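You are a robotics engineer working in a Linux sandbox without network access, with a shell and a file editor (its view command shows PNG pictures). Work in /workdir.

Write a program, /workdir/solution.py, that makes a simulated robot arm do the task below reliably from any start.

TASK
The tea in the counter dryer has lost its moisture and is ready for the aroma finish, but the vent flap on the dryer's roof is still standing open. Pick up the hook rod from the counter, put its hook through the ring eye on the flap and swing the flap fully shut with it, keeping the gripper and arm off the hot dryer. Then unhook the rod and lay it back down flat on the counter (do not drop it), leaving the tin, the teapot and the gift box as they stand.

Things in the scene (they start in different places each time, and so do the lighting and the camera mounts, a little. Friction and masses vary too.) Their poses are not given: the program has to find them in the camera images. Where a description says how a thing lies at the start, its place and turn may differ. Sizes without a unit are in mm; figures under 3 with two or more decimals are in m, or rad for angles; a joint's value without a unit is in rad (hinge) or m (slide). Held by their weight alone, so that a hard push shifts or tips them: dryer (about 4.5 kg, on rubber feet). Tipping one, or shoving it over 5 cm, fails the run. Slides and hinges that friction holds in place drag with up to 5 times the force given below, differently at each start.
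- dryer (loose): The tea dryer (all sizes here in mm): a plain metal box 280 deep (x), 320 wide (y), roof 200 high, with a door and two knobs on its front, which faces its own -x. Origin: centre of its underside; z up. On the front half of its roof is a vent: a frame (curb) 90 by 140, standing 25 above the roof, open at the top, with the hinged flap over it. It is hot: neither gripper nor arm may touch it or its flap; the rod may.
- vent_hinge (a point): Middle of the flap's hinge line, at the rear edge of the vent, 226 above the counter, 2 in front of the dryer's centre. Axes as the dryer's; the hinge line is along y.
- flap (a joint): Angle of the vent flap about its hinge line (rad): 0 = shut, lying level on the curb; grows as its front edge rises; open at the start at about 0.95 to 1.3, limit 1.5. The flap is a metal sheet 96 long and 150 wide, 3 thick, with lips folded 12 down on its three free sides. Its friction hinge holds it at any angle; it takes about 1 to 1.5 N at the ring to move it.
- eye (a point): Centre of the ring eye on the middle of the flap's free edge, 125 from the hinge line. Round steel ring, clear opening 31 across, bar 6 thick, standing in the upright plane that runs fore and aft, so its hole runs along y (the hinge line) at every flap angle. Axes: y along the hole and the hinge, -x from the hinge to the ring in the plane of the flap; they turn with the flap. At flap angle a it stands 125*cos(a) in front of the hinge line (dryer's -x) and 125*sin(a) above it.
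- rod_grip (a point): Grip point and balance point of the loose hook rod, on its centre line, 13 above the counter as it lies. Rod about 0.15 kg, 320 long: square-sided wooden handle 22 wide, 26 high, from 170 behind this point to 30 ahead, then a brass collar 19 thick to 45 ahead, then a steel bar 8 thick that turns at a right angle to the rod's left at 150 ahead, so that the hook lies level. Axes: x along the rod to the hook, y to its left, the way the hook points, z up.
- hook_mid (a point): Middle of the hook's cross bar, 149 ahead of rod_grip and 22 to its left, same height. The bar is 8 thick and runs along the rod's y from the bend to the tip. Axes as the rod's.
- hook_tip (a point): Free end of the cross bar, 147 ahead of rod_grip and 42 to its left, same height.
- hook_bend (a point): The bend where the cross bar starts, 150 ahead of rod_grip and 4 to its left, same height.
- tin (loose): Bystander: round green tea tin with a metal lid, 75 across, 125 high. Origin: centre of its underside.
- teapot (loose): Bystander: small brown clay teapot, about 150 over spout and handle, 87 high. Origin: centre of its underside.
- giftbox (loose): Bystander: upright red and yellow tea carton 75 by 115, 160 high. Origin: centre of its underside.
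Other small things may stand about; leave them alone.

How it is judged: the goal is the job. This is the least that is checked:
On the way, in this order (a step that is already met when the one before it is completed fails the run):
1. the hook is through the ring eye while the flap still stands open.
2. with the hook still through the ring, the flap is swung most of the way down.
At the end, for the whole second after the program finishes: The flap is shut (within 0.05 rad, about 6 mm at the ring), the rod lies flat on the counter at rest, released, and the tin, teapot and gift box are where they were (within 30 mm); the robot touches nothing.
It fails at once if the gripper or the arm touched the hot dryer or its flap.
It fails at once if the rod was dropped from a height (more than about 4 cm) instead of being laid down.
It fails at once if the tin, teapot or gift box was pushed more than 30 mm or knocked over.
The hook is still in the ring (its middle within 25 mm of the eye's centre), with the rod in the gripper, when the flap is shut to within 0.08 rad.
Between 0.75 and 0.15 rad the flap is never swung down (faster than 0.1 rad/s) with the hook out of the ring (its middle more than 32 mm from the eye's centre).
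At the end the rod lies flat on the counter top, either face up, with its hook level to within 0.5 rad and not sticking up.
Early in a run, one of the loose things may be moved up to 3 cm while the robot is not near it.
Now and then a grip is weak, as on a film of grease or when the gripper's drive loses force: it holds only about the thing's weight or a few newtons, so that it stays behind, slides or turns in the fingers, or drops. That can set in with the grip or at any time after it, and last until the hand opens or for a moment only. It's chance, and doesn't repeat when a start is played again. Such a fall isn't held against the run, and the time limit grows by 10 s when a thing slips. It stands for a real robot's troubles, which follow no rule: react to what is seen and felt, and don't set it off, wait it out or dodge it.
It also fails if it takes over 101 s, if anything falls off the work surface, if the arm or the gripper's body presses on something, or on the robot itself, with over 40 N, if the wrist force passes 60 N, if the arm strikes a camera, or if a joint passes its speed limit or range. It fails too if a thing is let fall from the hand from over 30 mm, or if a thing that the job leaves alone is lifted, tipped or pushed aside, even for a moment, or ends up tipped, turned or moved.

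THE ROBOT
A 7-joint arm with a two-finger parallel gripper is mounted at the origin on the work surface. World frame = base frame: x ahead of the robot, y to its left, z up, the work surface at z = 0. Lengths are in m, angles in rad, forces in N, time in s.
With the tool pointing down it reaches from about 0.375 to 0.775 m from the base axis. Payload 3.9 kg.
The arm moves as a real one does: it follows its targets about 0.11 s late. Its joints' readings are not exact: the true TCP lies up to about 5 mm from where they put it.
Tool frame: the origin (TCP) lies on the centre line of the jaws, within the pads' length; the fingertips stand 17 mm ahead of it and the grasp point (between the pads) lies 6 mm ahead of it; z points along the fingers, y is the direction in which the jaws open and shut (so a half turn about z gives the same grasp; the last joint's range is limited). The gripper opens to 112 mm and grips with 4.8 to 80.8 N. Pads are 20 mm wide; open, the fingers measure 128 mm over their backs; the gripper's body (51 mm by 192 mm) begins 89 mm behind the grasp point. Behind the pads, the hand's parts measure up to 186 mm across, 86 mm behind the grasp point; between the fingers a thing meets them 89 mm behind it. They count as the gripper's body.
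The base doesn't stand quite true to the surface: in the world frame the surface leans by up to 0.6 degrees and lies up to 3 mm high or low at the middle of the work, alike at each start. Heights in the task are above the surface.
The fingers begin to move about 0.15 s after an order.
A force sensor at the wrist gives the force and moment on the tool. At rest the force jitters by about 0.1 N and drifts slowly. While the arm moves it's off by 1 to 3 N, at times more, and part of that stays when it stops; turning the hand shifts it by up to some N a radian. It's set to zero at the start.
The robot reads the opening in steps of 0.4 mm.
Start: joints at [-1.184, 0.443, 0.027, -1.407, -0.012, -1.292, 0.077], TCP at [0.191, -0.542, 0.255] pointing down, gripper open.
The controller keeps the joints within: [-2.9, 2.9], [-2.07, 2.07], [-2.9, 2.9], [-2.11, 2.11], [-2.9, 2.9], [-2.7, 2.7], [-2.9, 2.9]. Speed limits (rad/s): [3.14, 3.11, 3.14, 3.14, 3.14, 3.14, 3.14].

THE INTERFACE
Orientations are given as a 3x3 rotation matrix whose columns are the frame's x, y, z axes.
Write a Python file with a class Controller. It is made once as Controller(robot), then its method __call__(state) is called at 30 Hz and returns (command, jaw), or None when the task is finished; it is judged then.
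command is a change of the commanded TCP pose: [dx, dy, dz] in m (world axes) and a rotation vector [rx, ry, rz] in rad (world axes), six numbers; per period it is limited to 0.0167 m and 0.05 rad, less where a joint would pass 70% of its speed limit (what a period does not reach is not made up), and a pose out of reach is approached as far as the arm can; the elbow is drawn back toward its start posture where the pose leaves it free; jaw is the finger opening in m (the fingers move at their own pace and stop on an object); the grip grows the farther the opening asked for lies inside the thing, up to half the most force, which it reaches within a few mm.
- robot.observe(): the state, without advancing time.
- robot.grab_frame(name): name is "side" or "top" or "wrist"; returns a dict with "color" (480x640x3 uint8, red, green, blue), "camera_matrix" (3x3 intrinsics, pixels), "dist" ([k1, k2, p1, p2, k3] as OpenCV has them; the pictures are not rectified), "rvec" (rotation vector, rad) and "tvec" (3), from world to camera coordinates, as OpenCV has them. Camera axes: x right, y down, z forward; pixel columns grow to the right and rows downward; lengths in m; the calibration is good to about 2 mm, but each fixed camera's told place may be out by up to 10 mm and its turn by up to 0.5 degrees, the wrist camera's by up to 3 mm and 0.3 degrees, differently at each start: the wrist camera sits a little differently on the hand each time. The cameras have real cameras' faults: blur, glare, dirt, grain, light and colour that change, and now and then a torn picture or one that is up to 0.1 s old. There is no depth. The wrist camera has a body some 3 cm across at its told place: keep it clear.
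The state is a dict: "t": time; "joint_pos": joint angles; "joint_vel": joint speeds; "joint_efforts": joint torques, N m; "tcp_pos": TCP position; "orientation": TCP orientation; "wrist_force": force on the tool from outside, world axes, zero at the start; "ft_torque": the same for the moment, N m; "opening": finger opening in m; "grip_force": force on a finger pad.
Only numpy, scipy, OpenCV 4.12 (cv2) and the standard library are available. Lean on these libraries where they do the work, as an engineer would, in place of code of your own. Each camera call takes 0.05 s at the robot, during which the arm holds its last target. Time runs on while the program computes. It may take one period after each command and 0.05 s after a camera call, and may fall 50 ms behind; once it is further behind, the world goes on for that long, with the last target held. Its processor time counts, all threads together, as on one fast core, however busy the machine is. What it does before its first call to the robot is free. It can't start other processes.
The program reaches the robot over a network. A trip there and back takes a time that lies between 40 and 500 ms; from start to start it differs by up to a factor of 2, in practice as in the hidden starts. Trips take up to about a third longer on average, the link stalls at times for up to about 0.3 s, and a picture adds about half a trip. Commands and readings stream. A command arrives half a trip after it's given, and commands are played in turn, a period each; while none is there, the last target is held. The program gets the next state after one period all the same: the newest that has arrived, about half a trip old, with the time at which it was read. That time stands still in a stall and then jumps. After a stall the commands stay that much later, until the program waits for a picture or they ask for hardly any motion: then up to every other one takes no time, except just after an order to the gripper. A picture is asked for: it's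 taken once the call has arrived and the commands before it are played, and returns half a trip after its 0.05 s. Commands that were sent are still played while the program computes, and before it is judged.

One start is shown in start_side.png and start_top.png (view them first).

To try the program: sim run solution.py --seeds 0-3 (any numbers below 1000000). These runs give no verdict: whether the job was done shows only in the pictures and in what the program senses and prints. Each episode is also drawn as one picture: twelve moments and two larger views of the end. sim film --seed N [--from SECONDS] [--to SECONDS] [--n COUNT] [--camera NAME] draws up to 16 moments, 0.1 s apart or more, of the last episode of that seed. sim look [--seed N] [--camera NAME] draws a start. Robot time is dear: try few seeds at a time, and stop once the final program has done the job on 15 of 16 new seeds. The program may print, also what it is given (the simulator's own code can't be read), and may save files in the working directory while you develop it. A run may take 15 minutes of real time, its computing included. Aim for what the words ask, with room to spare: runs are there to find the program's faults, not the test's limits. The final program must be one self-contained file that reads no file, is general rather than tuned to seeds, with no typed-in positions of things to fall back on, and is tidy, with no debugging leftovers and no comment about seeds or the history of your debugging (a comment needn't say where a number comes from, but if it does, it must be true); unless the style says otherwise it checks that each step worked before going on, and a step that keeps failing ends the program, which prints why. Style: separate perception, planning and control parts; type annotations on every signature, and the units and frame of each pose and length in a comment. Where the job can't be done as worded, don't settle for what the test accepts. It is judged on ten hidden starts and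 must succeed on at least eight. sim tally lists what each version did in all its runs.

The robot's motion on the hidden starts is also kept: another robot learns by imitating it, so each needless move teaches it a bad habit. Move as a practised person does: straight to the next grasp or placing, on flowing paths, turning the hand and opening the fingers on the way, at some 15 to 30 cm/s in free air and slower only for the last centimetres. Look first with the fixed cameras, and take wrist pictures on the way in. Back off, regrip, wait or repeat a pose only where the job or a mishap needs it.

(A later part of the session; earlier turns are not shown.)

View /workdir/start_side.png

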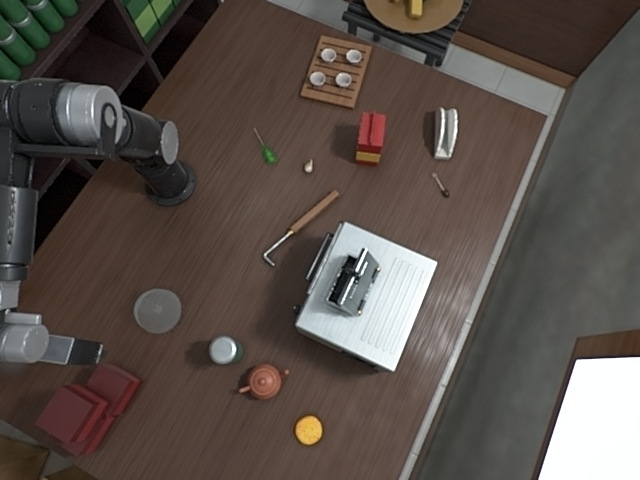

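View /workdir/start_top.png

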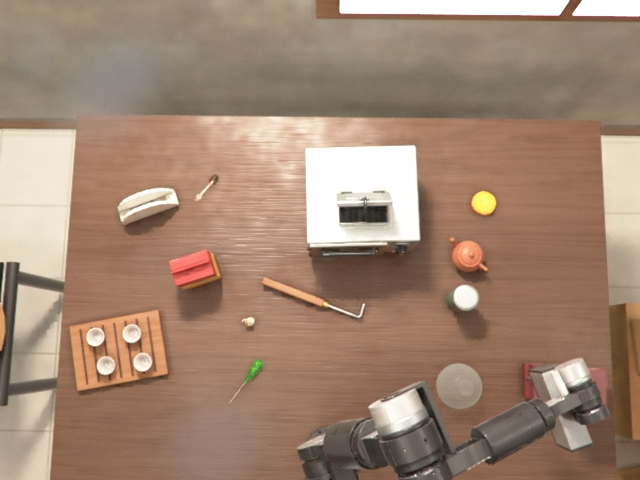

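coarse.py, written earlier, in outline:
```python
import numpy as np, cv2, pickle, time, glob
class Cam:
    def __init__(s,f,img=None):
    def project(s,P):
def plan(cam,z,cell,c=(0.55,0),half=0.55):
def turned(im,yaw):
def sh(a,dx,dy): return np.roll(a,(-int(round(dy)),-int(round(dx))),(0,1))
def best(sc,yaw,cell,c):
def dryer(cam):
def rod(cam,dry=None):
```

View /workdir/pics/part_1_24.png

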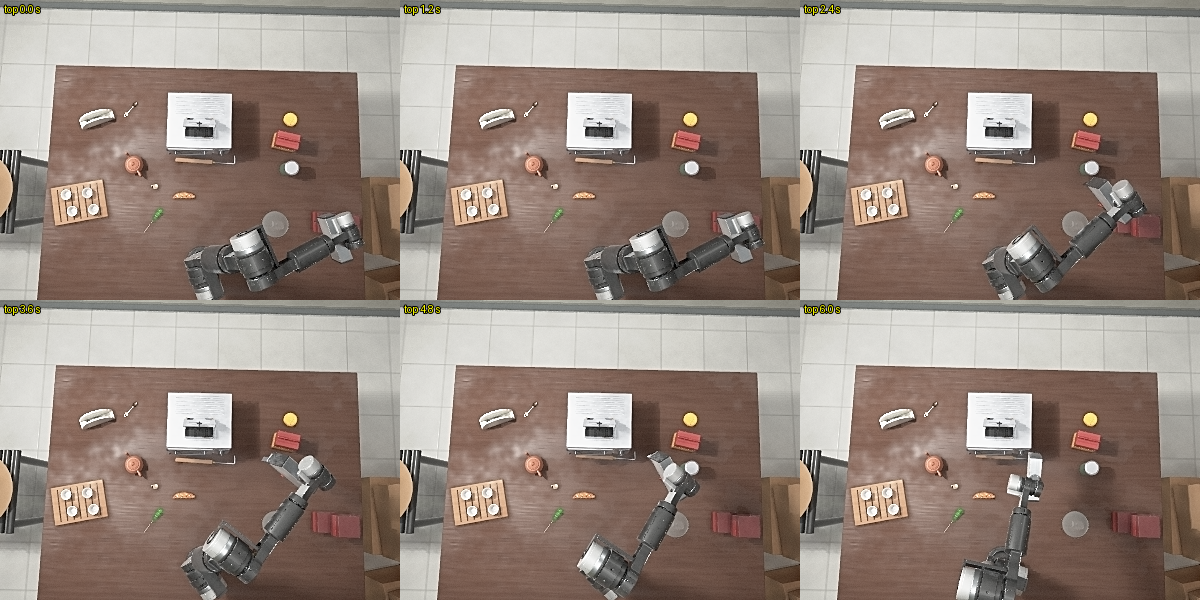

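```bash
cd /workdir; cat > clut.py <<'E'
from coarse import *
d=pickle.load(open(glob.glob('data/s1_*')[0],'rb'))
def clutter(cam):
    im=plan(cam,.0,.004,(.5,0),.48).astype(np.uint8)
    lab=cv2.cvtColor(cv2.GaussianBlur(im,(0,0),1),cv2.COLOR_RGB2Lab)
    bg=cv2.medianBlur(lab,61).astype(np.float32);df=lab-bg
    ch=bg[...,1:]-128
    # remove what a shadow or a sheen does: scaling the counter's own chroma down
    k=np.clip((df[...,1:]*ch).sum(2)/((ch*ch).sum(2)+1),-.6,0)[...,None]
    col=np.linalg.norm(df[...,1:]-k*ch,axis=2)
    L=lab[...,0];th=cv2.morphologyEx(L,cv2.MORPH_TOPHAT,np.ones((27,27)))
    m=((col>8)|((th>45)&(df[...,0]>35))).astype(np.uint8)
    m=cv2.morphologyEx(m,cv2.MORPH_OPEN,np.ones((4,4)))
    m=cv2.morphologyEx(m,cv2.MORPH_CLOSE,np.ones((5,5)))
    return im,m
out=[]
for i in list(range(0,24))+[32,39,41,42,44,47,53,54,56,59,60,63]:
    im,m=clutter(Cam(d['top'],cv2.imread(f'looks/top_{i}.png')[...,::-1].copy()))
    im=im[...,::-1].copy();cv2.drawContours(im,cv2.findContours(m,1,1)[0],-1,(255,255,0),1);out.append(np.rot90(im)[30:190,::-1])
cv2.imwrite('m.png',cv2.resize(np.vstack([np.hstack(out[i:i+6]) for i in range(0,36,6)]),None,fx=1.3,fy=1.3))
log,pics=pickle.load(open('data/exp1.pk','rb'))
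a=[f for n,f,s in pics if n=='wrist'][3:4]+[d['wrist']]
o=[]
S=[[s for n,f,s in pics if n=='wrist'][3],d['state']]
for f,s in zip(a,S):
    c=Cam(f);im=cv2.resize(f['color'][260:420,60:520,::-1],None,fx=4,fy=4,interpolation=cv2.INTER_CUBIC)
    for y in(-.056,.056):
        P=np.array([[.01,y,-.02],[.01,y,.017],[-.01,y,.017],[-.01,y,-.02]])@s['orientation'].T+s['tcp_pos']
        cv2.polylines(im,[((c.project(P)-[60,260]+.5)*4).astype(np.int32)],True,(0,255,0),1)
    o.append(im)
cv2.imwrite('m2.png',np.vstack(o))
E
python3 clut.py
```

View /workdir/m.png

View /workdir/m2.png

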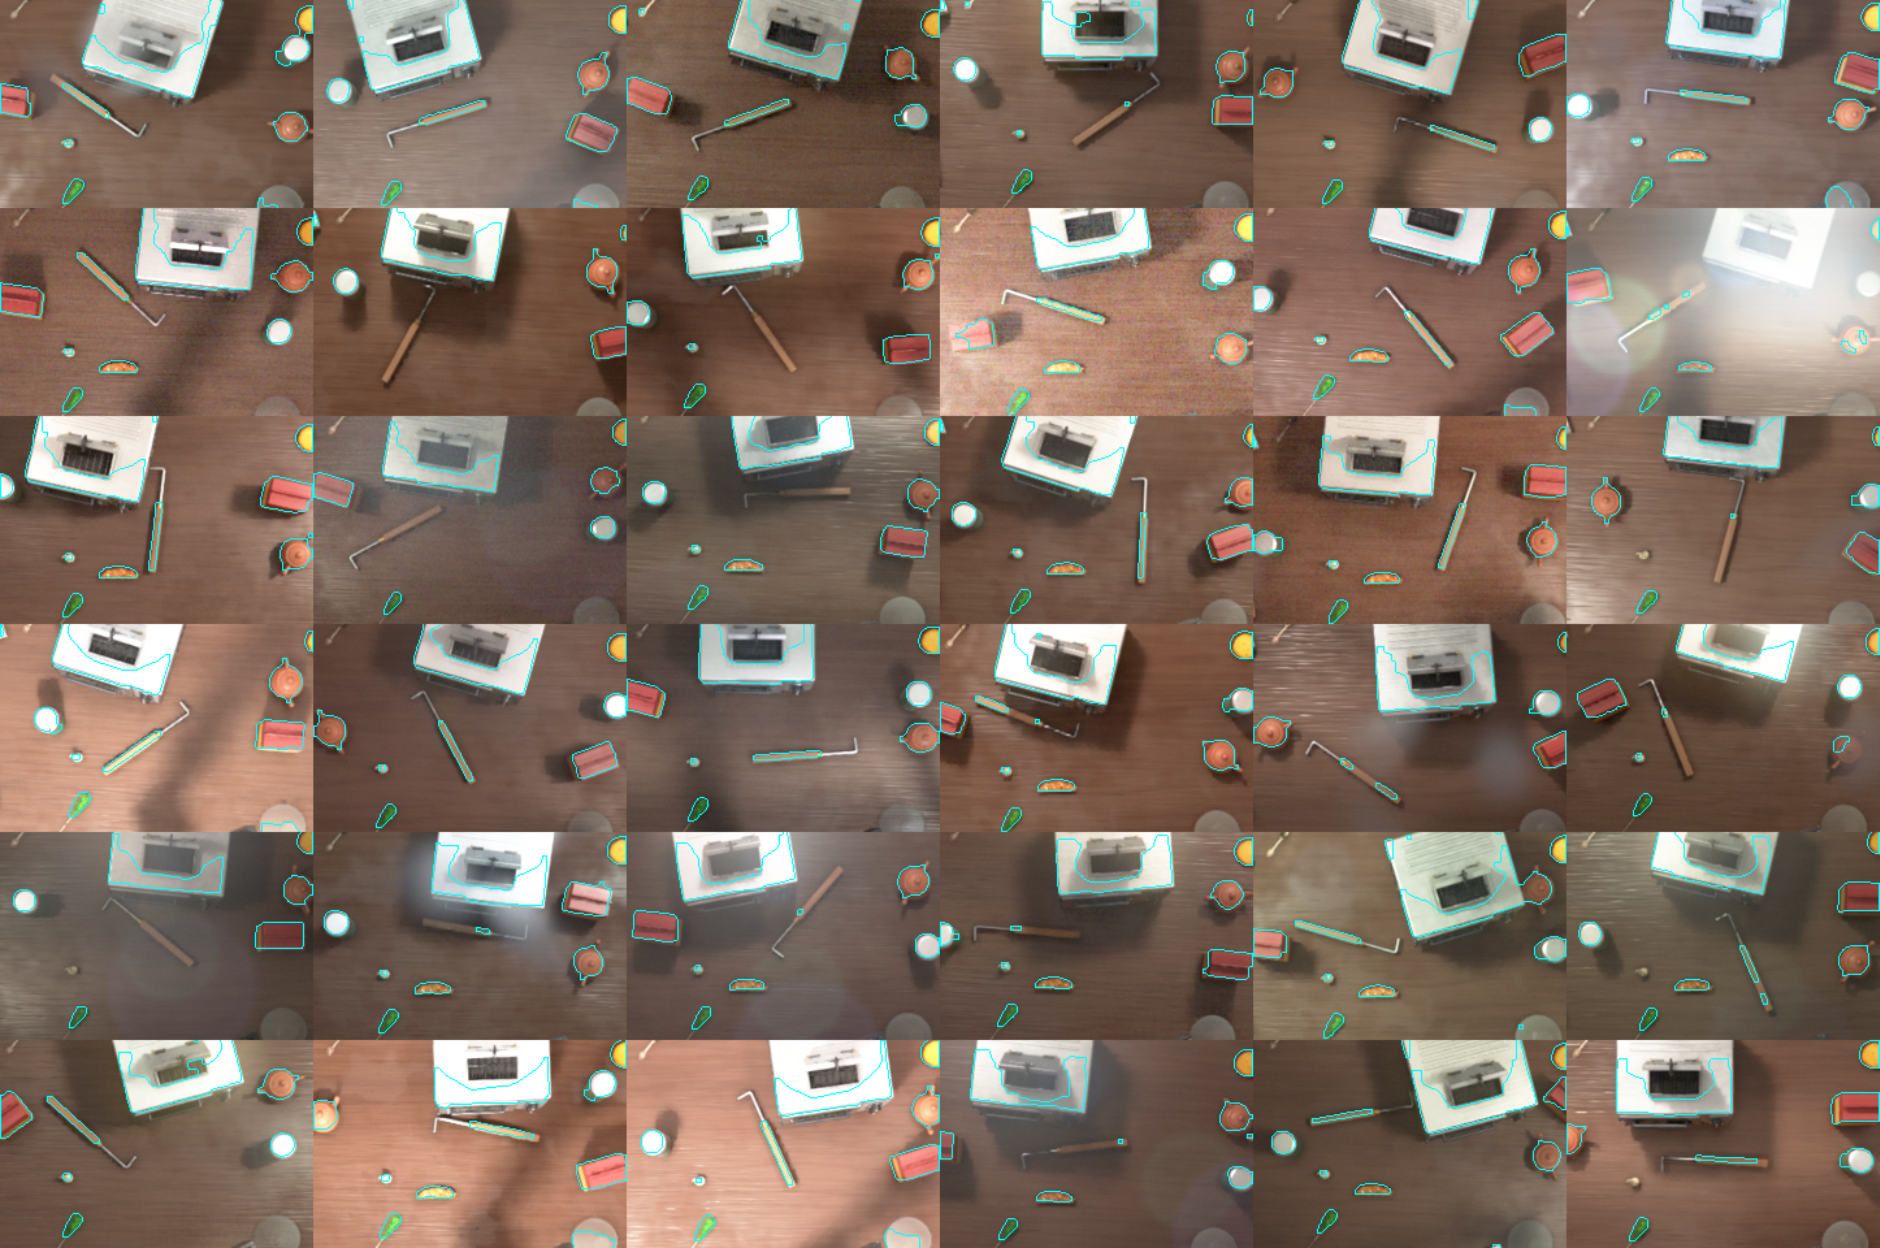

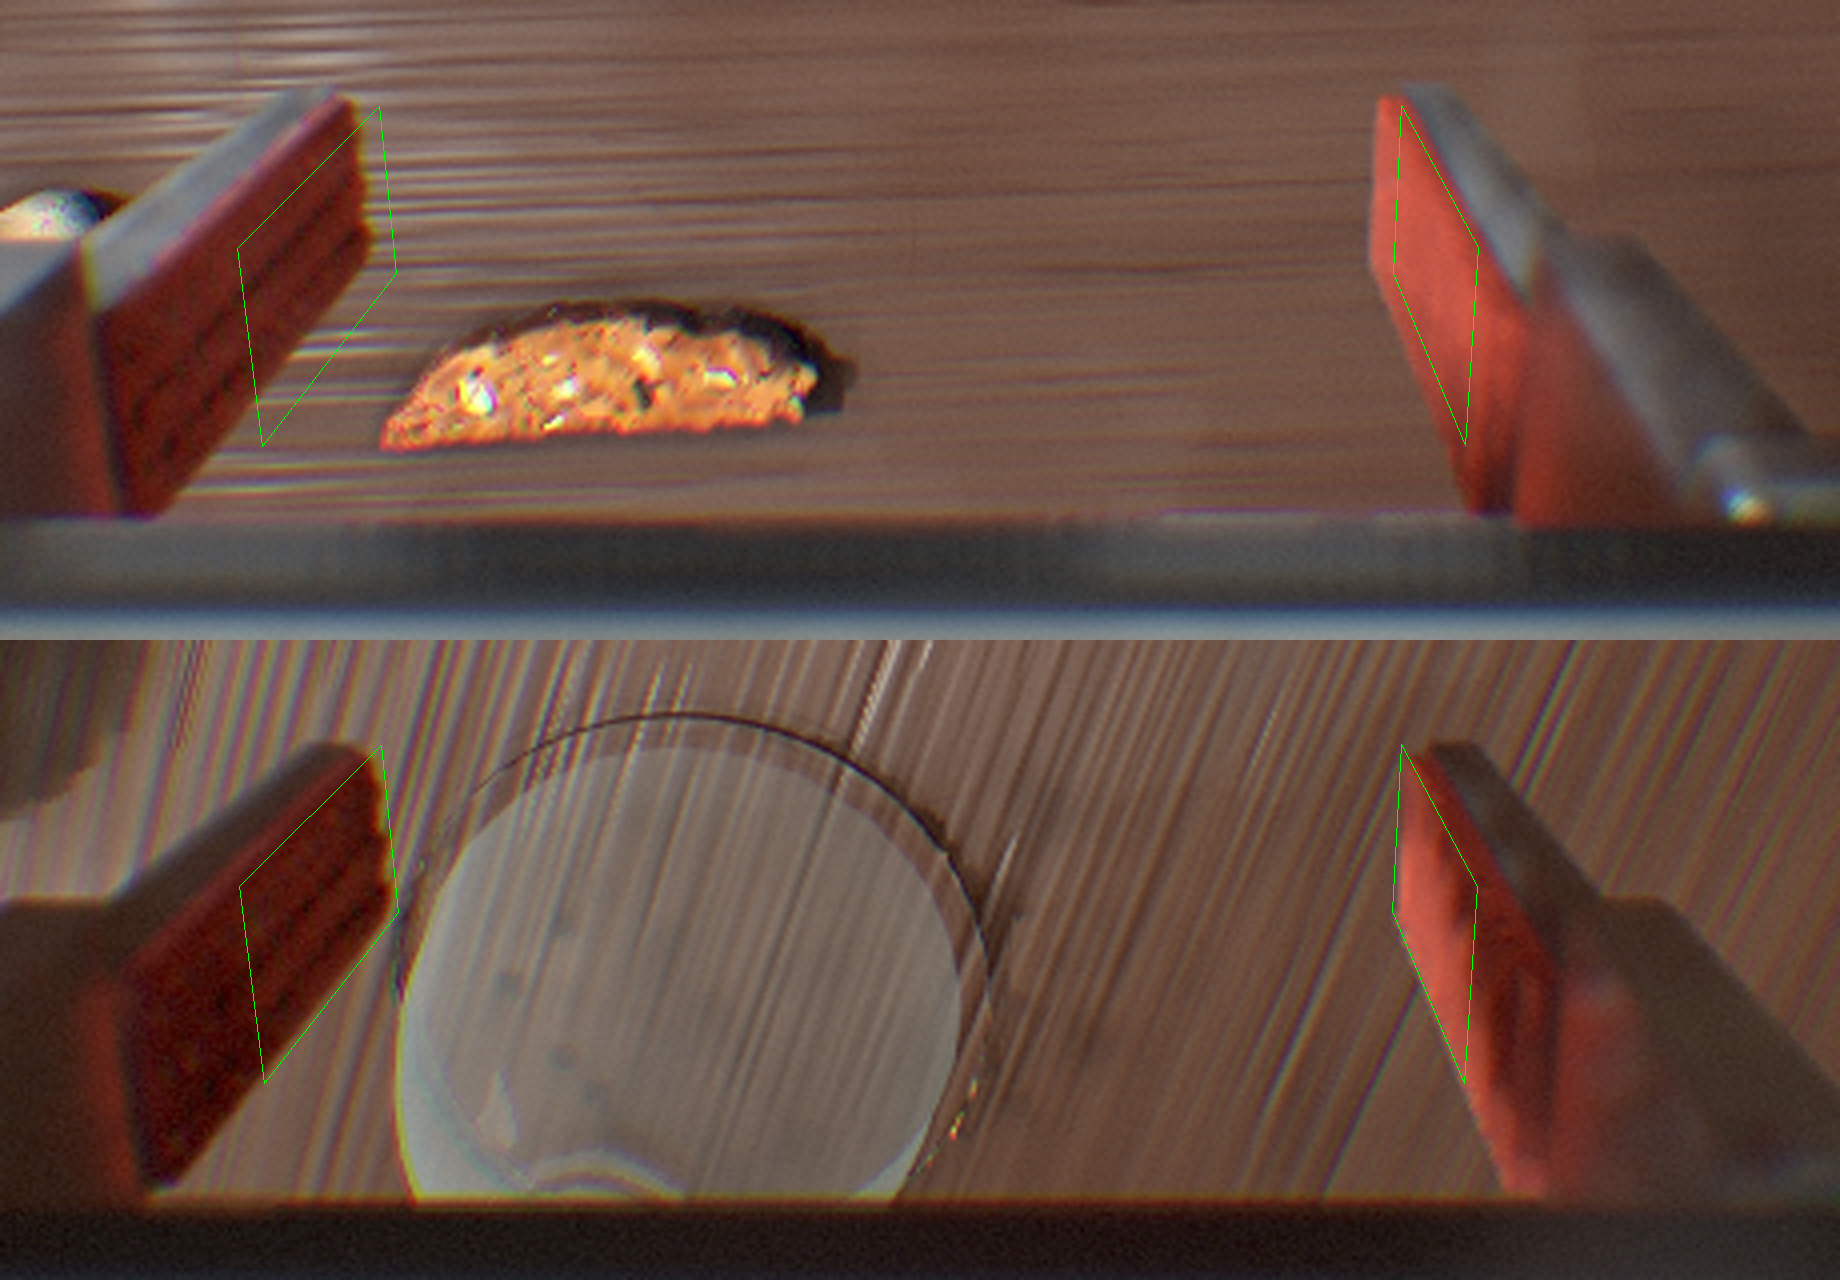

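```bash
cd /workdir; mkdir -p src; python3 -c "
import pickle,glob,cv2,numpy as np
from scipy.spatial.transform import Rotation as Ro
for g in glob.glob('data/s*'):
  d=pickle.load(open(g,'rb'));f=d['wrist'];s=d['state'];R=cv2.Rodrigues(np.array(f['rvec']))[0];c=-R.T@np.ravel(f['tvec']);H=s['orientation']@np.diag([1,-1,-1])
  print((H.T@(c-s['tcp_pos'])).round(5),Ro.from_matrix(H.T@R.T).as_euler('ZYX').round(5))
"
cat > src/a_geometry.py <<'E'
"""Shut the tea dryer's vent flap with the hook rod, then lay the rod back down.

Units are m, rad, N and s. A pose is [x, y, z, yaw, pitch, roll], turned about z, then y, then x.
Frames:
  world  the robot's base frame.
  hand   origin at the TCP, x toward the wrist camera, y along the jaws, z from the fingers to the
         wrist (the tool frame turned over, so that a hand pointing down has no pitch or roll).
  rod    origin at rod_grip, x toward the hook, y the way the hook points.
  dryer  origin at the centre of its underside, x to its back, z up.
"""
from __future__ import annotations

from dataclasses import dataclass, replace
from itertools import product
from typing import Any, Callable, Generator, Iterable, Sequence

import cv2
import numpy as np
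from scipy.ndimage import distance_transform_edt
from scipy.optimize import least_squares
from scipy.spatial.transform import Rotation

cv2.setNumThreads(1)

Array = np.ndarray
Vector = Sequence[float] | Array
Command = tuple[Array, float]  # TCP step (m and rad, world axes) and jaw opening (m)
Steps = Generator[Command, None, Any]

# ======================================================================================
# Geometry
# ======================================================================================

TURN_OVER = np.diag([1.0, -1.0, -1.0])  # between the tool's and the hand's axes

# Hand, in m in the hand frame.
CAMERA_MOUNT = np.array([0.080, -0.017, 0.174, -np.pi / 2, 0.0, np.pi - 0.2648])  # its told pose
FINGERTIP = 0.017  # below the TCP
PAD_HALF = 0.010
JAW_MAX = 0.112

# Rod, in m in the rod frame.
HANDLE_BUTT, HANDLE_FRONT, COLLAR_FRONT = -0.170, 0.030, 0.045
HANDLE_HALF_WIDTH, HANDLE_HALF_HEIGHT, BAR_RADIUS = 0.011, 0.013, 0.004
HOOK_BEND = np.array([0.150, 0.004, 0.0])
HOOK_MID = np.array([0.149, 0.022, 0.0])
HOOK_TIP = np.array([0.147, 0.042, 0.0])

# Dryer, in m in the dryer frame.
DRYER_HALF_DEPTH, DRYER_HALF_WIDTH, ROOF = 0.140, 0.160, 0.200
VENT_FRONT, VENT_HALF_WIDTH, VENT_TOP = -0.089, 0.067, 0.225  # the opening inside the curb
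HINGE = np.array([-0.002, 0.0, 0.226])
FLAP_LENGTH, FLAP_HALF_WIDTH, FLAP_LIP = 0.096, 0.075, 0.012
EYE_ARM, RING_RADIUS, RING_BAR_RADIUS = 0.125, 0.0185, 0.003
RING_PLAY = RING_RADIUS - RING_BAR_RADIUS - BAR_RADIUS  # hook's free travel from the eye's centre


def pose(x: float = 0.0, y: float = 0.0, z: float = 0.0,
         yaw: float = 0.0, pitch: float = 0.0, roll: float = 0.0) -> Array:
    """A pose (m, rad) from its named parts."""
    return np.array([x, y, z, yaw, pitch, roll], float)


def axes(frame: Array) -> Array:
    """The rotation matrix of a pose."""
    return Rotation.from_euler("ZYX", frame[3:6]).as_matrix()


def pose_from(position: Array, rotation: Array, near_yaw: float) -> Array:
    """The pose with this position (m) and rotation matrix, its yaw within pi of near_yaw."""
    yaw, pitch, roll = Rotation.from_matrix(rotation).as_euler("ZYX")
    return np.r_[position, near_yaw + wrap(yaw - near_yaw), pitch, roll]


def wrap(angle: float) -> float:
    """The same angle (rad) within -pi..pi."""
    return (angle + np.pi) % (2 * np.pi) - np.pi


def place(frame: Array, points: Vector) -> Array:
    """Points (m) given in a frame, expressed in the frame's parent."""
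    return np.asarray(points) @ axes(frame).T + frame[:3]


def compose(outer: Array, inner: Array) -> Array:
    """The pose `inner`, given in the frame `outer`, expressed in outer's parent."""
    return pose_from(place(outer, inner[:3]), axes(outer) @ axes(inner), outer[3] + inner[3])


def invert(frame: Array) -> Array:
    """The pose of a frame's parent in that frame."""
    back = axes(frame).T
    return pose_from(-back @ frame[:3], back, -frame[3])


def flap_frame(angle: float) -> Array:
    """Pose of the flap in the dryer frame: origin on the hinge, -x toward the ring."""
    return pose(*HINGE, pitch=angle)


def eye_centre(angle: float) -> Array:
    """Centre of the ring (m, dryer frame) at a flap angle (rad)."""
    return place(flap_frame(angle), [-EYE_ARM, 0.0, 0.0])


E
cat > src/b_perception.py <<'E'
# ======================================================================================
# Perception
# ======================================================================================

# Weights on red, green, blue by which one side of an edge stands out from the other.
BRIGHT = (1 / 3, 1 / 3, 1 / 3)
DARK = (-1 / 3, -1 / 3, -1 / 3)
WOOD = (1.0, 0.0, -0.7)
RED = (1.0, -1.0, 0.0)
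ANY = (0.0, 0.0, 0.0)

WORK_CENTRE = np.array([0.55, 0.0])  # m, world: middle of the arm's reach, where searches centre


class View:
    """One picture with its calibration and a mask of the pixels that show the scene."""

    def __init__(self, frame: dict[str, Any]) -> None:
        self.image = cv2.GaussianBlur(frame["color"].astype(np.float32), (0, 0), 0.7)
        self.matrix = np.asarray(frame["camera_matrix"], float)
        self.distortion = np.asarray(frame["dist"], float)
        self.rotation = cv2.Rodrigues(np.asarray(frame["rvec"], float))[0]  # world to camera
        self.centre = -self.rotation.T @ np.ravel(frame["tvec"])  # m, world
        self.mask = np.zeros(self.image.shape[:2], np.uint8)
        self.mask[4:-4, 4:-4] = 1

    def project(self, points: Array) -> Array:
        """Pixels of points (m, world). Unlike cv2.projectPoints it spends no time on Jacobians."""
        seen = (points - self.centre) @ self.rotation.T
        flat = seen[..., :2] / np.maximum(seen[..., 2:], 0.01)
        r2 = np.minimum((flat ** 2).sum(-1, keepdims=True), 1.0)
        k1, k2, _, _, k3 = self.distortion
        flat = flat * (1 + r2 * (k1 + r2 * (k2 + r2 * k3)))
        return flat * np.diag(self.matrix)[:2] + self.matrix[:2, 2]

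    def colours(self, pixels: Array) -> Array:
        """Colours at a 2-D grid of pixels."""
        return cv2.remap(self.image, pixels.astype(np.float32), None, cv2.INTER_LINEAR,
                         borderMode=cv2.BORDER_REPLICATE)

    def shows(self, pixels: Array) -> Array:
        """1 where a 2-D grid of pixels lies in the unmasked picture, else 0."""
        return cv2.remap(self.mask, pixels.astype(np.float32), None, cv2.INTER_NEAREST)

    def hide(self, frame: Array, low: Vector, high: Vector) -> None:
        """Mask out a box with corners low and high (m) in a frame (pose, world)."""
        corners = self.project(place(frame, list(product(*zip(low, high)))))
        cv2.fillConvexPoly(self.mask, cv2.convexHull(corners.astype(np.int32)), 0)

    def plan(self, centre: Array, height: float, half: float, cell: float) -> tuple[Array, Array]:
        """Colours and mask redrawn on a level plane about centre (m, world); columns run in x."""
        steps = np.arange(-round(half / cell), round(half / cell) + 1) * cell
        x, y = np.meshgrid(steps + centre[0], steps + centre[1])
        pixels = self.project(np.dstack([x, y, np.full_like(x, height)]))
        return self.colours(pixels), self.shows(pixels)


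# ---- Coarse search: slide and turn a template over a plan view


def shifted(grid: Array, dx: float, dy: float) -> Array:
    """Each cell takes the value that lies dx columns and dy rows further on."""
    return np.roll(grid, (-round(dy), -round(dx)), (0, 1))


def search(layers: Array, template: Callable[[Array], Array], centre: Array, cell: float,
           yaws: Iterable[float], reach: float) -> tuple[Array, float]:
    """Best pose (world, level, z = 0) of a template within reach (m) of centre, and its score."""
    size = layers.shape[0]
    middle = size // 2
    distance = np.hypot(*np.meshgrid(*[np.arange(size, dtype=np.float32) - middle] * 2)) * cell
    penalty = np.where(distance < reach, 0.03 * (distance / reach) ** 2, np.float32(9))
    best = (pose(*centre), -np.inf)
    for yaw in yaws:
        turn = cv2.getRotationMatrix2D((middle, middle), np.degrees(yaw), 1.0)
        turned = cv2.warpAffine(layers, turn, (size, size), borderMode=cv2.BORDER_REPLICATE)
        _, score, _, spot = cv2.minMaxLoc(template(turned) - penalty)
        if score > best[1]:
            offset = (np.array(spot) - middle) * cell
            best = (compose(pose(*centre, yaw=yaw), pose(*offset)), score)
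    return best


def find_dryer(view: View, near: Array | None = None) -> tuple[Array, float]:
    """Rough pose (world) of the dryer from its bright roof's outline, and a score up to 1."""
    cell = 0.005 if near is None else 0.003
    depth, width = DRYER_HALF_DEPTH / cell, DRYER_HALF_WIDTH / cell

    def outline(layers: Array) -> Array:
        light, seen = layers[..., 0], layers[..., 1]
        along_x = seen * np.tanh((shifted(light, 1, 0) - shifted(light, -1, 0)) / 25)
        along_y = seen * np.tanh((shifted(light, 0, 1) - shifted(light, 0, -1)) / 25)
        ends = cv2.blur(along_x, (1, 2 * int(width) - 1))
        sides = cv2.blur(along_y, (2 * int(depth) - 1, 1))
        return (shifted(ends, -depth, 0) - shifted(ends, depth, 0)
                + shifted(sides, 0, -width) - shifted(sides, 0, width)) / 4

    if near is None:
        centre, half, reach, yaws = WORK_CENTRE, 0.65, 0.45, np.arange(-0.8, 0.81, 0.04)
    else:
        centre, half, reach, yaws = near[:2], 0.25, 0.055, near[3] + np.arange(-6, 7) * 0.02
    colours, seen = view.plan(centre, ROOF, half, cell)
    layers = np.dstack([colours.mean(2), cv2.erode(seen, np.ones((3, 3)))])
    return search(layers, outline, centre, cell, yaws, reach)


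def find_rod(view: View, near: Array | None = None) -> tuple[Array, float]:
    """Rough pose (world) of the rod lying on the counter, either face up, and a score up to 1."""
    cell = 0.003

    def ridge(grid: Array, dx: int, dy: int, contrast: float) -> Array:
        flanks = np.maximum(shifted(grid, dx, dy), shifted(grid, -dx, -dy))
        return np.tanh((grid - flanks) / contrast)

    def shaft(layers: Array) -> Array:
        wide = cv2.blur(layers, (5, 5))
        handle = ridge(wide[..., 1], 0, 7, 10) + 0.5 * ridge(wide[..., 0], 0, 7, 15)
        bar = ridge(cv2.blur(layers[..., 0], (5, 1)), 0, 3, 20)
        handle = cv2.blur(handle, (65, 1)) / 1.5
        bar = cv2.dilate(cv2.blur(bar, (31, 1)), np.ones((3, 1)))
        cross = cv2.blur(ridge(cv2.blur(layers[..., 0], (1, 3)), 3, 0, 20), (1, 11))
        cross = shifted(cv2.dilate(cross, np.ones((3, 1))), HOOK_MID[0] / cell, 0)
        hook = np.maximum(shifted(cross, 0, 8), shifted(cross, 0, -8))
        return (0.5 * shifted(handle, (HANDLE_BUTT + HANDLE_FRONT) / 2 / cell, 0)
                + 0.35 * shifted(bar, (COLLAR_FRONT + HOOK_BEND[0]) / 2 / cell, 0) + 0.15 * hook)

    if near is None:
        centre, half, reach, yaws = WORK_CENTRE, 0.50, 0.38, np.arange(-np.pi, np.pi, 0.07)
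    else:
        centre, half, reach, yaws = near[:2], 0.24, 0.06, near[3] + np.arange(-10, 11) * 0.03
    colours, _ = view.plan(centre, 0.02, half, cell)
    layers = np.dstack([colours.mean(2), colours[..., 0] - colours[..., 2]])
    rod, score = search(layers, shaft, centre, cell, yaws, reach)
    rod[2] = HANDLE_HALF_HEIGHT
    return rod, score


# ---- Fine fit: pull a model's edges onto the picture's


@dataclass(frozen=True)
class Edges:
    """Samples on a model's lines. A step edge has its tint on its left, as seen from above;
    a round bar (radius above 0) has it between its two outlines."""

    points: Array  # n x 3, m
    along: Array  # n x 3, unit directions
    tint: Array  # n x 3, colour weights
    radius: Array  # n, m

    def __add__(self, other: Edges) -> Edges:
        return Edges(*map(np.concatenate, zip(vars(self).values(), vars(other).values())))

    def placed(self, frame: Array) -> Edges:
        """These edges, given in a frame, expressed in the frame's parent."""
        turn = axes(frame).T
        return replace(self, points=self.points @ turn + frame[:3], along=self.along @ turn)


def line(start: Vector, end: Vector, count: int, tint: Vector, radius: float = 0.0) -> Edges:
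    """Samples on a straight edge or bar from start to end (m)."""
    span = np.subtract(end, start)
    points = start + np.outer((np.arange(count) + 0.5) / count, span)
    return Edges(points, np.tile(span / np.linalg.norm(span), (count, 1)),
                 np.tile(tint, (count, 1)), np.full(count, radius))


def chain(corners: Sequence[Vector], counts: Sequence[int], tint: Vector,
          radius: float = 0.0) -> Edges:
    """Samples on the lines that join corners (m) in turn."""
    first, *rest = [line(a, b, n, tint, radius) for a, b, n in zip(corners, corners[1:], counts)]
    return sum(rest, first)


def rod_edges() -> Edges:
    """The handle's outline, the collar's front and the steel bar (m, rod frame)."""
    w, h = HANDLE_HALF_WIDTH, HANDLE_HALF_HEIGHT - 0.001
    handle = chain([(HANDLE_FRONT, w, h), (HANDLE_BUTT, w, h), (HANDLE_BUTT, -w, h),
                    (HANDLE_FRONT, -w, h)], [30, 5, 30], WOOD)
    front = line((HANDLE_FRONT, -0.008, h), (HANDLE_FRONT, 0.008, h), 6, ANY)
    collar = line((COLLAR_FRONT, -0.005, 0.008), (COLLAR_FRONT, 0.005, 0.008), 6, (0.5, 0.5, -1))
    shaft = line((COLLAR_FRONT + 0.005, 0, 0), (HOOK_BEND[0] - 0.010, 0, 0), 24, ANY, BAR_RADIUS)
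    hook = line(HOOK_BEND + (0, 0.006, 0), HOOK_TIP, 12, ANY, BAR_RADIUS)
    return handle + front + collar + shaft + hook


def dryer_edges() -> Edges:
    """The roof's outline and the front part of the dark vent opening (m, dryer frame)."""
    d, w, z = DRYER_HALF_DEPTH - 0.001, DRYER_HALF_WIDTH - 0.001, ROOF - 0.001
    roof = chain([(-d, -w, z), (d, -w, z), (d, w, z), (-d, w, z), (-d, -w, z)], [28] * 4, BRIGHT)
    x, y, z = VENT_FRONT, VENT_HALF_WIDTH, VENT_TOP
    vent = chain([(x + 0.03, y, z), (x, y, z), (x, -y, z), (x + 0.03, -y, z)], [8, 24, 8], DARK)
    return roof + vent


def flap_edges() -> Edges:
    """The flap's front lip and the dark ring (m, flap frame)."""
    x, y, top, low = -FLAP_LENGTH, FLAP_HALF_WIDTH, 0.003, 0.003 - FLAP_LIP - 0.001
    lip = line((x, 0.055, low), (x, -0.055, low), 24, BRIGHT)
    rim = chain([(x / 3, y, top), (x, y, top), (x, -y, top), (x / 3, -y, top)], [8, 20, 8], ANY)
    turn = np.linspace(-2.2, 2.2, 25)
    ring = np.c_[-EYE_ARM - RING_RADIUS * np.cos(turn), 0 * turn, RING_RADIUS * np.sin(turn)]
    return lip + rim + chain(ring, [1] * 24, DARK, RING_BAR_RADIUS)


def pad_edges(opening: float) -> Edges:
    """The red pads' outlines against the scene (m, hand frame) at a jaw opening (m)."""
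    x, y, z = PAD_HALF, opening / 2, -FINGERTIP
    return (chain([(0.9 * x, y, z), (-x, y, z), (-x, y, 0.015)], [10, 12], RED)
            + chain([(-x, -y, 0.015), (-x, -y, z), (0.9 * x, -y, z)], [12, 10], RED))


ROD_EDGES, DRYER_EDGES, FLAP_EDGES = rod_edges(), dryer_edges(), flap_edges()


def match(view: View, edges: Edges, reach: float) -> tuple[Array, Array, Array, Array]:
    """Look up to reach (pixels) across each sample (world) for its edge in the picture.

    Returns the pixels found, the directions searched, strengths (0..1) and which samples show.
    """
    pixels = view.project(edges.points)
    along = view.project(edges.points + 1e-4 * edges.along) - pixels
    along /= np.linalg.norm(along, axis=1, keepdims=True) + 1e-12
    left = np.c_[along[:, 1], -along[:, 0]]
    half = edges.radius * view.matrix[0, 0] / ((edges.points - view.centre) @ view.rotation[2])
    offsets = np.arange(-reach, reach + 0.01, 0.25)
    untinted = ~edges.tint.any(1, keepdims=True)

    def rise(shift: Array, sign: float) -> Array:
        spots = pixels[:, None] + (offsets + shift[:, None])[..., None] * left[:, None]
        change = sum(view.colours(spots + (left + k * along)[:, None])
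                     - view.colours(spots - (left - k * along)[:, None]) for k in (-1, 1)) / 2
        return np.where(untinted, np.sqrt((change ** 2).mean(2)),
                        np.maximum(sign * np.einsum("nmc,nc->nm", change, edges.tint), 0))

    response = rise(-half, 1.0)
    response = np.where(half[:, None] > 0, np.sqrt(response * rise(half, -1.0)), response)
    peak = np.argmax(response * np.exp(-0.5 * (offsets / reach) ** 2), axis=1)
    height = response[np.arange(len(peak)), peak]
    shown = view.shows(pixels[None])[0] > 0
    strength = shown * (np.abs(offsets[peak]) < reach) * height ** 2 / (height ** 2 + 8.0 ** 2)
    return pixels + offsets[peak, None] * left, left, strength, shown


def support(view: View, edges: Edges, reach: float = 2.0) -> float:
    """Share (0..1) of the visible samples (world) that have an edge within reach (pixels)."""
    _, _, strength, shown = match(view, edges, reach)
    return float(strength.sum() / max(shown.sum(), 20))


def fit(view: View, model: Callable[[Array], Edges], guess: Array, spread: Vector,
        reaches: Sequence[float]) -> tuple[Array, float]:
    """Parameters that lay a model (world) on the picture, and their support.

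    spread is each parameter's standard deviation about the guess; 0 holds it fixed.
    """
    scale = np.diag(spread)[:, np.flatnonzero(spread)]
    change = np.zeros(scale.shape[1])
    for reach in reaches:
        values = guess + scale @ change
        edges = model(values)
        found, across, strength, _ = match(view, edges, reach)
        pixels = view.project(edges.points)
        miss = ((pixels - found) * across).sum(1)
        slopes = np.array([((view.project(model(values + 0.01 * column).points) - pixels)
                            * across).sum(1) / 0.01 for column in scale.T]).T
        miss -= slopes @ change

        def residuals(x: Array) -> Array:
            error = miss + slopes @ x
            return np.r_[0.6 * strength * reach / 3 * np.arcsinh(error / (reach / 3)) /
                         np.sqrt(1 + np.abs(error) / reach), x]

        change = least_squares(residuals, change, method="lm", ftol=1e-4).x
    values = guess + scale @ change
    return values, support(view, model(values))


def fit_lying_rod(view: View, rough: Array, reaches: Sequence[float],
                  height_spread: float) -> tuple[Array, float]:
    """Pose (world) of the rod on the counter and its support; roll is pi if it lies face down."""
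    spread = (0.01, 0.01, height_spread, 0.05, 0, 0)
    fits = [fit(view, lambda rod: turned_rod_edges(rod), np.r_[rough[:5], roll], spread, reaches)
            for roll in (0.0, np.pi)]
    return max(fits, key=lambda result: result[1] - 0.005 * result[0][5])


def turned_rod_edges(rod: Array) -> Edges:
    """The edges (world) of the rod at a pose (world), taken from whichever face is up."""
    if np.cos(rod[5]) > 0:
        return ROD_EDGES.placed(rod)
    mirrored = replace(ROD_EDGES, points=ROD_EDGES.points * (1, 1, -1),
                       along=ROD_EDGES.along * (-1, -1, 1))
    return mirrored.placed(rod)


def fit_flap(view: View, dryer: Array, reaches: Sequence[float]) -> tuple[Array, float, float]:
    """The dryer's refined pose (world), the flap's angle (rad) and the flap's support."""

    def flap(values: Array) -> Edges:
        return FLAP_EDGES.placed(flap_frame(values[6])).placed(values)

    angles = np.arange(0.0, 1.5, 0.025)
    angle = angles[np.argmax([support(view, flap(np.r_[dryer, a]), 2.5) for a in angles])]
    values, _ = fit(view, lambda v: flap(v) + DRYER_EDGES.placed(v), np.r_[dryer, angle],
                    (0.003, 0.003, 0.003, 0.01, 0, 0, 0.03), reaches)
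    return values[:6], float(values[6]), support(view, flap(values))


def camera_error(view: View, hand: Array, opening: float) -> Array:
    """How far (m, hand frame) the wrist camera sits from its told place, judged by the pads."""
    pads = pad_edges(opening)
    shift, quality = fit(view, lambda s: pads.placed(pose(*s)).placed(hand), np.zeros(3),
                         (0.003, 0.003, 0.002), (10, 5, 3))
    return -shift if quality > 0.5 else np.zeros(3)


def hand_of(view: View, near_yaw: float) -> Array:
    """The hand's pose (world) when a wrist picture was taken."""
    rotation = view.rotation.T @ axes(CAMERA_MOUNT).T
    return pose_from(view.centre - rotation @ CAMERA_MOUNT[:3], rotation, near_yaw)


def hide_hand(view: View, hand: Array, opening: float) -> None:
    """Mask the gripper, at a pose (world) and jaw opening (m), out of a wrist picture."""
    view.hide(hand, (-0.03, -0.10, 0.080), (0.03, 0.10, 0.17))
    for side in (-1, 1):
        y = side * opening / 2
        view.hide(hand, (-0.012, y - side * 0.002, -0.018), (0.012, y + side * 0.011, 0.04))
        view.hide(hand, (-0.015, y - side * 0.002, 0.035), (0.015, y + side * 0.015, 0.09))


# ---- Everything else on the counter


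@dataclass(frozen=True)
class Clutter:
    """Maps of the distance (m) to the nearest other thing, and to the nearest tall one."""

    centre: Array  # m, world
    cell: float  # m
    to_any: Array
    to_tall: Array

    def distance(self, points: Array) -> Array:
        """Distance (m) of points (m, world) from the clutter."""
        size = len(self.to_any)
        spots = np.rint((points[:, :2] - self.centre) / self.cell).astype(int) + size // 2
        column, row = np.clip(spots, 0, size - 1).T
        return np.minimum(np.maximum(self.to_any[row, column], points[:, 2] - 0.04),
                          np.maximum(self.to_tall[row, column], points[:, 2] - 0.16))


def find_clutter(view: View, dryer: Array, rod: Array) -> Clutter:
    """Map what stands out from the counter's colour, other than the dryer and rod (poses, world)."""
    cell, half = 0.004, 0.5
    view.hide(dryer, (-0.19, -0.18, 0.0), (0.16, 0.18, ROOF))
    view.hide(rod, (HANDLE_BUTT - 0.01, -0.022, 0.0), (COLLAR_FRONT + 0.01, 0.022, 0.0))
    view.hide(rod, (COLLAR_FRONT, -0.05, 0.0), (HOOK_BEND[0] + 0.015, 0.05, 0.0))
    colours, seen = view.plan(WORK_CENTRE, 0.0, half, cell)
    lab = cv2.cvtColor(cv2.GaussianBlur(colours, (0, 0), 0.8).astype(np.uint8), cv2.COLOR_RGB2Lab)
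    counter = cv2.medianBlur(lab, 61).astype(np.float32)
    difference, hue = lab - counter, counter[..., 1:] - 128
    # Shadow and sheen only wash out the counter's own hue, so that part does not count.
    washed = np.clip((difference[..., 1:] * hue).sum(2) / ((hue ** 2).sum(2) + 1), -0.6, 0)
    coloured = np.linalg.norm(difference[..., 1:] - washed[..., None] * hue, axis=2) > 7
    spots = cv2.morphologyEx(lab[..., 0], cv2.MORPH_TOPHAT, np.ones((27, 27)))
    things = seen * (coloured | ((spots > 32) & (difference[..., 0] > 22)))
    things = cv2.morphologyEx(things, cv2.MORPH_OPEN, np.ones((3, 3)))
    things = cv2.morphologyEx(things, cv2.MORPH_CLOSE, np.ones((5, 5)))
    # Things over 5 cm across count as tall. Their tops show further from the camera than they are.
    tall = cv2.dilate(cv2.erode(things, np.ones((11, 11))), np.ones((17, 17))) & things
    below = (view.centre[:2] - WORK_CENTRE + half) / cell
    shrink = cv2.getRotationMatrix2D(tuple(below), 0.0, 1 - 0.13 / view.centre[2])
    tall |= cv2.warpAffine(tall, shrink, tall.shape, flags=cv2.INTER_NEAREST)
    return Clutter(WORK_CENTRE, cell, cell * distance_transform_edt(things == 0),
                   cell * distance_transform_edt(tall == 0))


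E
cat > dbg.py <<'E'
import sys,types,numpy as np,cv2,pickle,glob,time
def load(parts='abcd'):
    m=types.ModuleType('S');sys.modules['S']=m
    exec(compile(''.join(open(f).read() for f in sorted(glob.glob('src/*.py')) if f[4] in parts),'S','exec'),m.__dict__);return m
def draw(S,view,edges,k=2,reach=2.5):
    im=cv2.resize(np.clip(view.image[...,::-1],0,255).astype(np.uint8),None,fx=k,fy=k,interpolation=cv2.INTER_CUBIC)
    px=view.project(edges.points);f,l,s,sh=S.match(view,edges,reach)
    for p,a,b in zip(px,s,sh):
        if b: cv2.circle(im,tuple(np.rint(((p+.5)*k-.5)*8).astype(int)),10,(0,int(255*a),int(255*(1-a))),-1,cv2.LINE_AA,3)
    return im
def mosaic(a,n,f='m.png'):
    a=a+[a[0]*0]*(-len(a)%n);cv2.imwrite(f,np.vstack([np.hstack(a[i:i+n]) for i in range(0,len(a),n)]))
E
cat > t1.py <<'E'
from dbg import *
S=load('ab');np.set_printoptions(precision=4,suppress=True,linewidth=200)
log,pics=pickle.load(open('data/exp1.pk','rb'))
out=[]
for n,f,s in pics[:2]:
    v=S.View(f);t=time.time();D,q=S.find_dryer(v);D,q2=S.fit(v,S.DRYER_EDGES.placed,D,(.01,.01,0,.05,0,0),(3,2));D,a,q3=S.fit_flap(v,D,(2,1.5))
    R,r=S.find_rod(v);R,r2=S.fit_lying_rod(v,R,(3,2),0);print(n,D,a,q,q2,q3,R,r,r2,time.time()-t)
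    if n=='top':D0,R0=D,R
for n,f,s in pics[2:7]:
    v=S.View(f);t=time.time();h=S.hand_of(v,0);e=S.camera_error(v,h,.112);v.centre=v.centre+S.axes(h)@e
    pad=S.pad_edges(.112).placed(h);m=v.mask.copy();S.hide_hand(v,h,.112)
    D,q=S.find_dryer(v,D0);D,q2=S.fit(v,S.DRYER_EDGES.placed,D,(.01,.01,.003,.03,0,0),(7,4,2.5));D2,a,q3=S.fit_flap(v,D,(4,2.5))
    R,r=S.find_rod(v,R0);R,r2=S.fit_lying_rod(v,R,(7,4,2.5),.004);print(e,D,D2,np.array([a,q,q2,q3]),R,np.array([r,r2,time.time()-t]))
    v.image*=(.6+.4*v.mask[...,None]);v.mask=m
    out.append(draw(S,v,pad+S.DRYER_EDGES.placed(D2)+S.FLAP_EDGES.placed(S.flap_frame(a)).placed(D2)+S.turned_rod_edges(R),1.5))
mosaic(out[1:],2)
E
python3 t1.py
```

View /workdir/m.png

```text
[ 0.08013 -0.01702  0.17397] [-1.57164e+00  3.20000e-04  2.87731e+00]
[ 0.08014 -0.01702  0.17396] [-1.57164e+00  3.30000e-04  2.87732e+00]
[ 0.08014 -0.01702  0.17396] [-1.57164e+00  3.30000e-04  2.87729e+00]
top [ 0.711   0.0494 -0.0014  0.0037  0.      0.    ] 0.9645100571218642 0.9880997538566589 0.9895691389898215 0.4906952878547928 [ 0.5217  0.0027  0.013  -1.6125  0.      0.    ] 0.9615645408630371 0.930214275932214 0.6477420330047607
side [ 0.7212  0.0269 -0.0028  0.0093  0.      0.    ] 1.1197061830579458 0.990226686000824 0.9904897579973442 0.7317741286135984 [ 0.5342 -0.0214  0.013  -1.6136  0.      0.    ] 0.4443071484565735 0.6009452807798163 0.6325151920318604
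[0. 0. 0.] [0.7153 0.0312 0.0013 0.0007 0.     0.    ] [0.7152 0.0307 0.002  0.0008 0.     0.    ] [0.6744 0.3588 0.5033 0.377 ] [ 0.5397 -0.0118  0.0144 -1.6248  0.      0.    ] [0.9931 0.9762 0.1604]
[0.0068 0.0007 0.0031] [0.7102 0.0281 0.0003 0.0454 0.     0.    ] [0.711  0.0278 0.0008 0.0433 0.     0.    ] [0.     0.112  0.6296 0.    ] [ 0.5623 -0.0234  0.0125 -1.6144  0.      0.    ] [0.6105 0.9593 0.1668]
[0. 0. 0.] [ 0.711   0.0494  0.     -0.0887  0.      0.    ] [ 0.711   0.0494 -0.0001 -0.0879  0.      0.    ] [0.     0.0339 0.2304 0.    ] [ 0.5614 -0.016   0.0114 -1.6204  0.      0.    ] [0.9503 0.9613 0.16  ]
[0. 0. 0.] [ 0.7275  0.0387 -0.0002  0.001   0.      0.    ] [ 0.7276  0.0386 -0.0006  0.0006  0.      0.    ] [0.0229 0.2743 0.8987 0.3563] [ 0.5605 -0.0105  0.0137 -1.6218  0.      0.    ] [0.935  0.856  0.1648]
[0. 0. 0.] [ 0.728   0.0384 -0.0047 -0.0012  0.      0.    ] [ 0.7279  0.0385 -0.0053 -0.0028  0.      0.    ] [1.0776 0.5667 0.9577 0.579 ] [ 0.5616 -0.01    0.0135 -1.6226  0.      0.    ] [0.5123 0.7236 0.1572]
```

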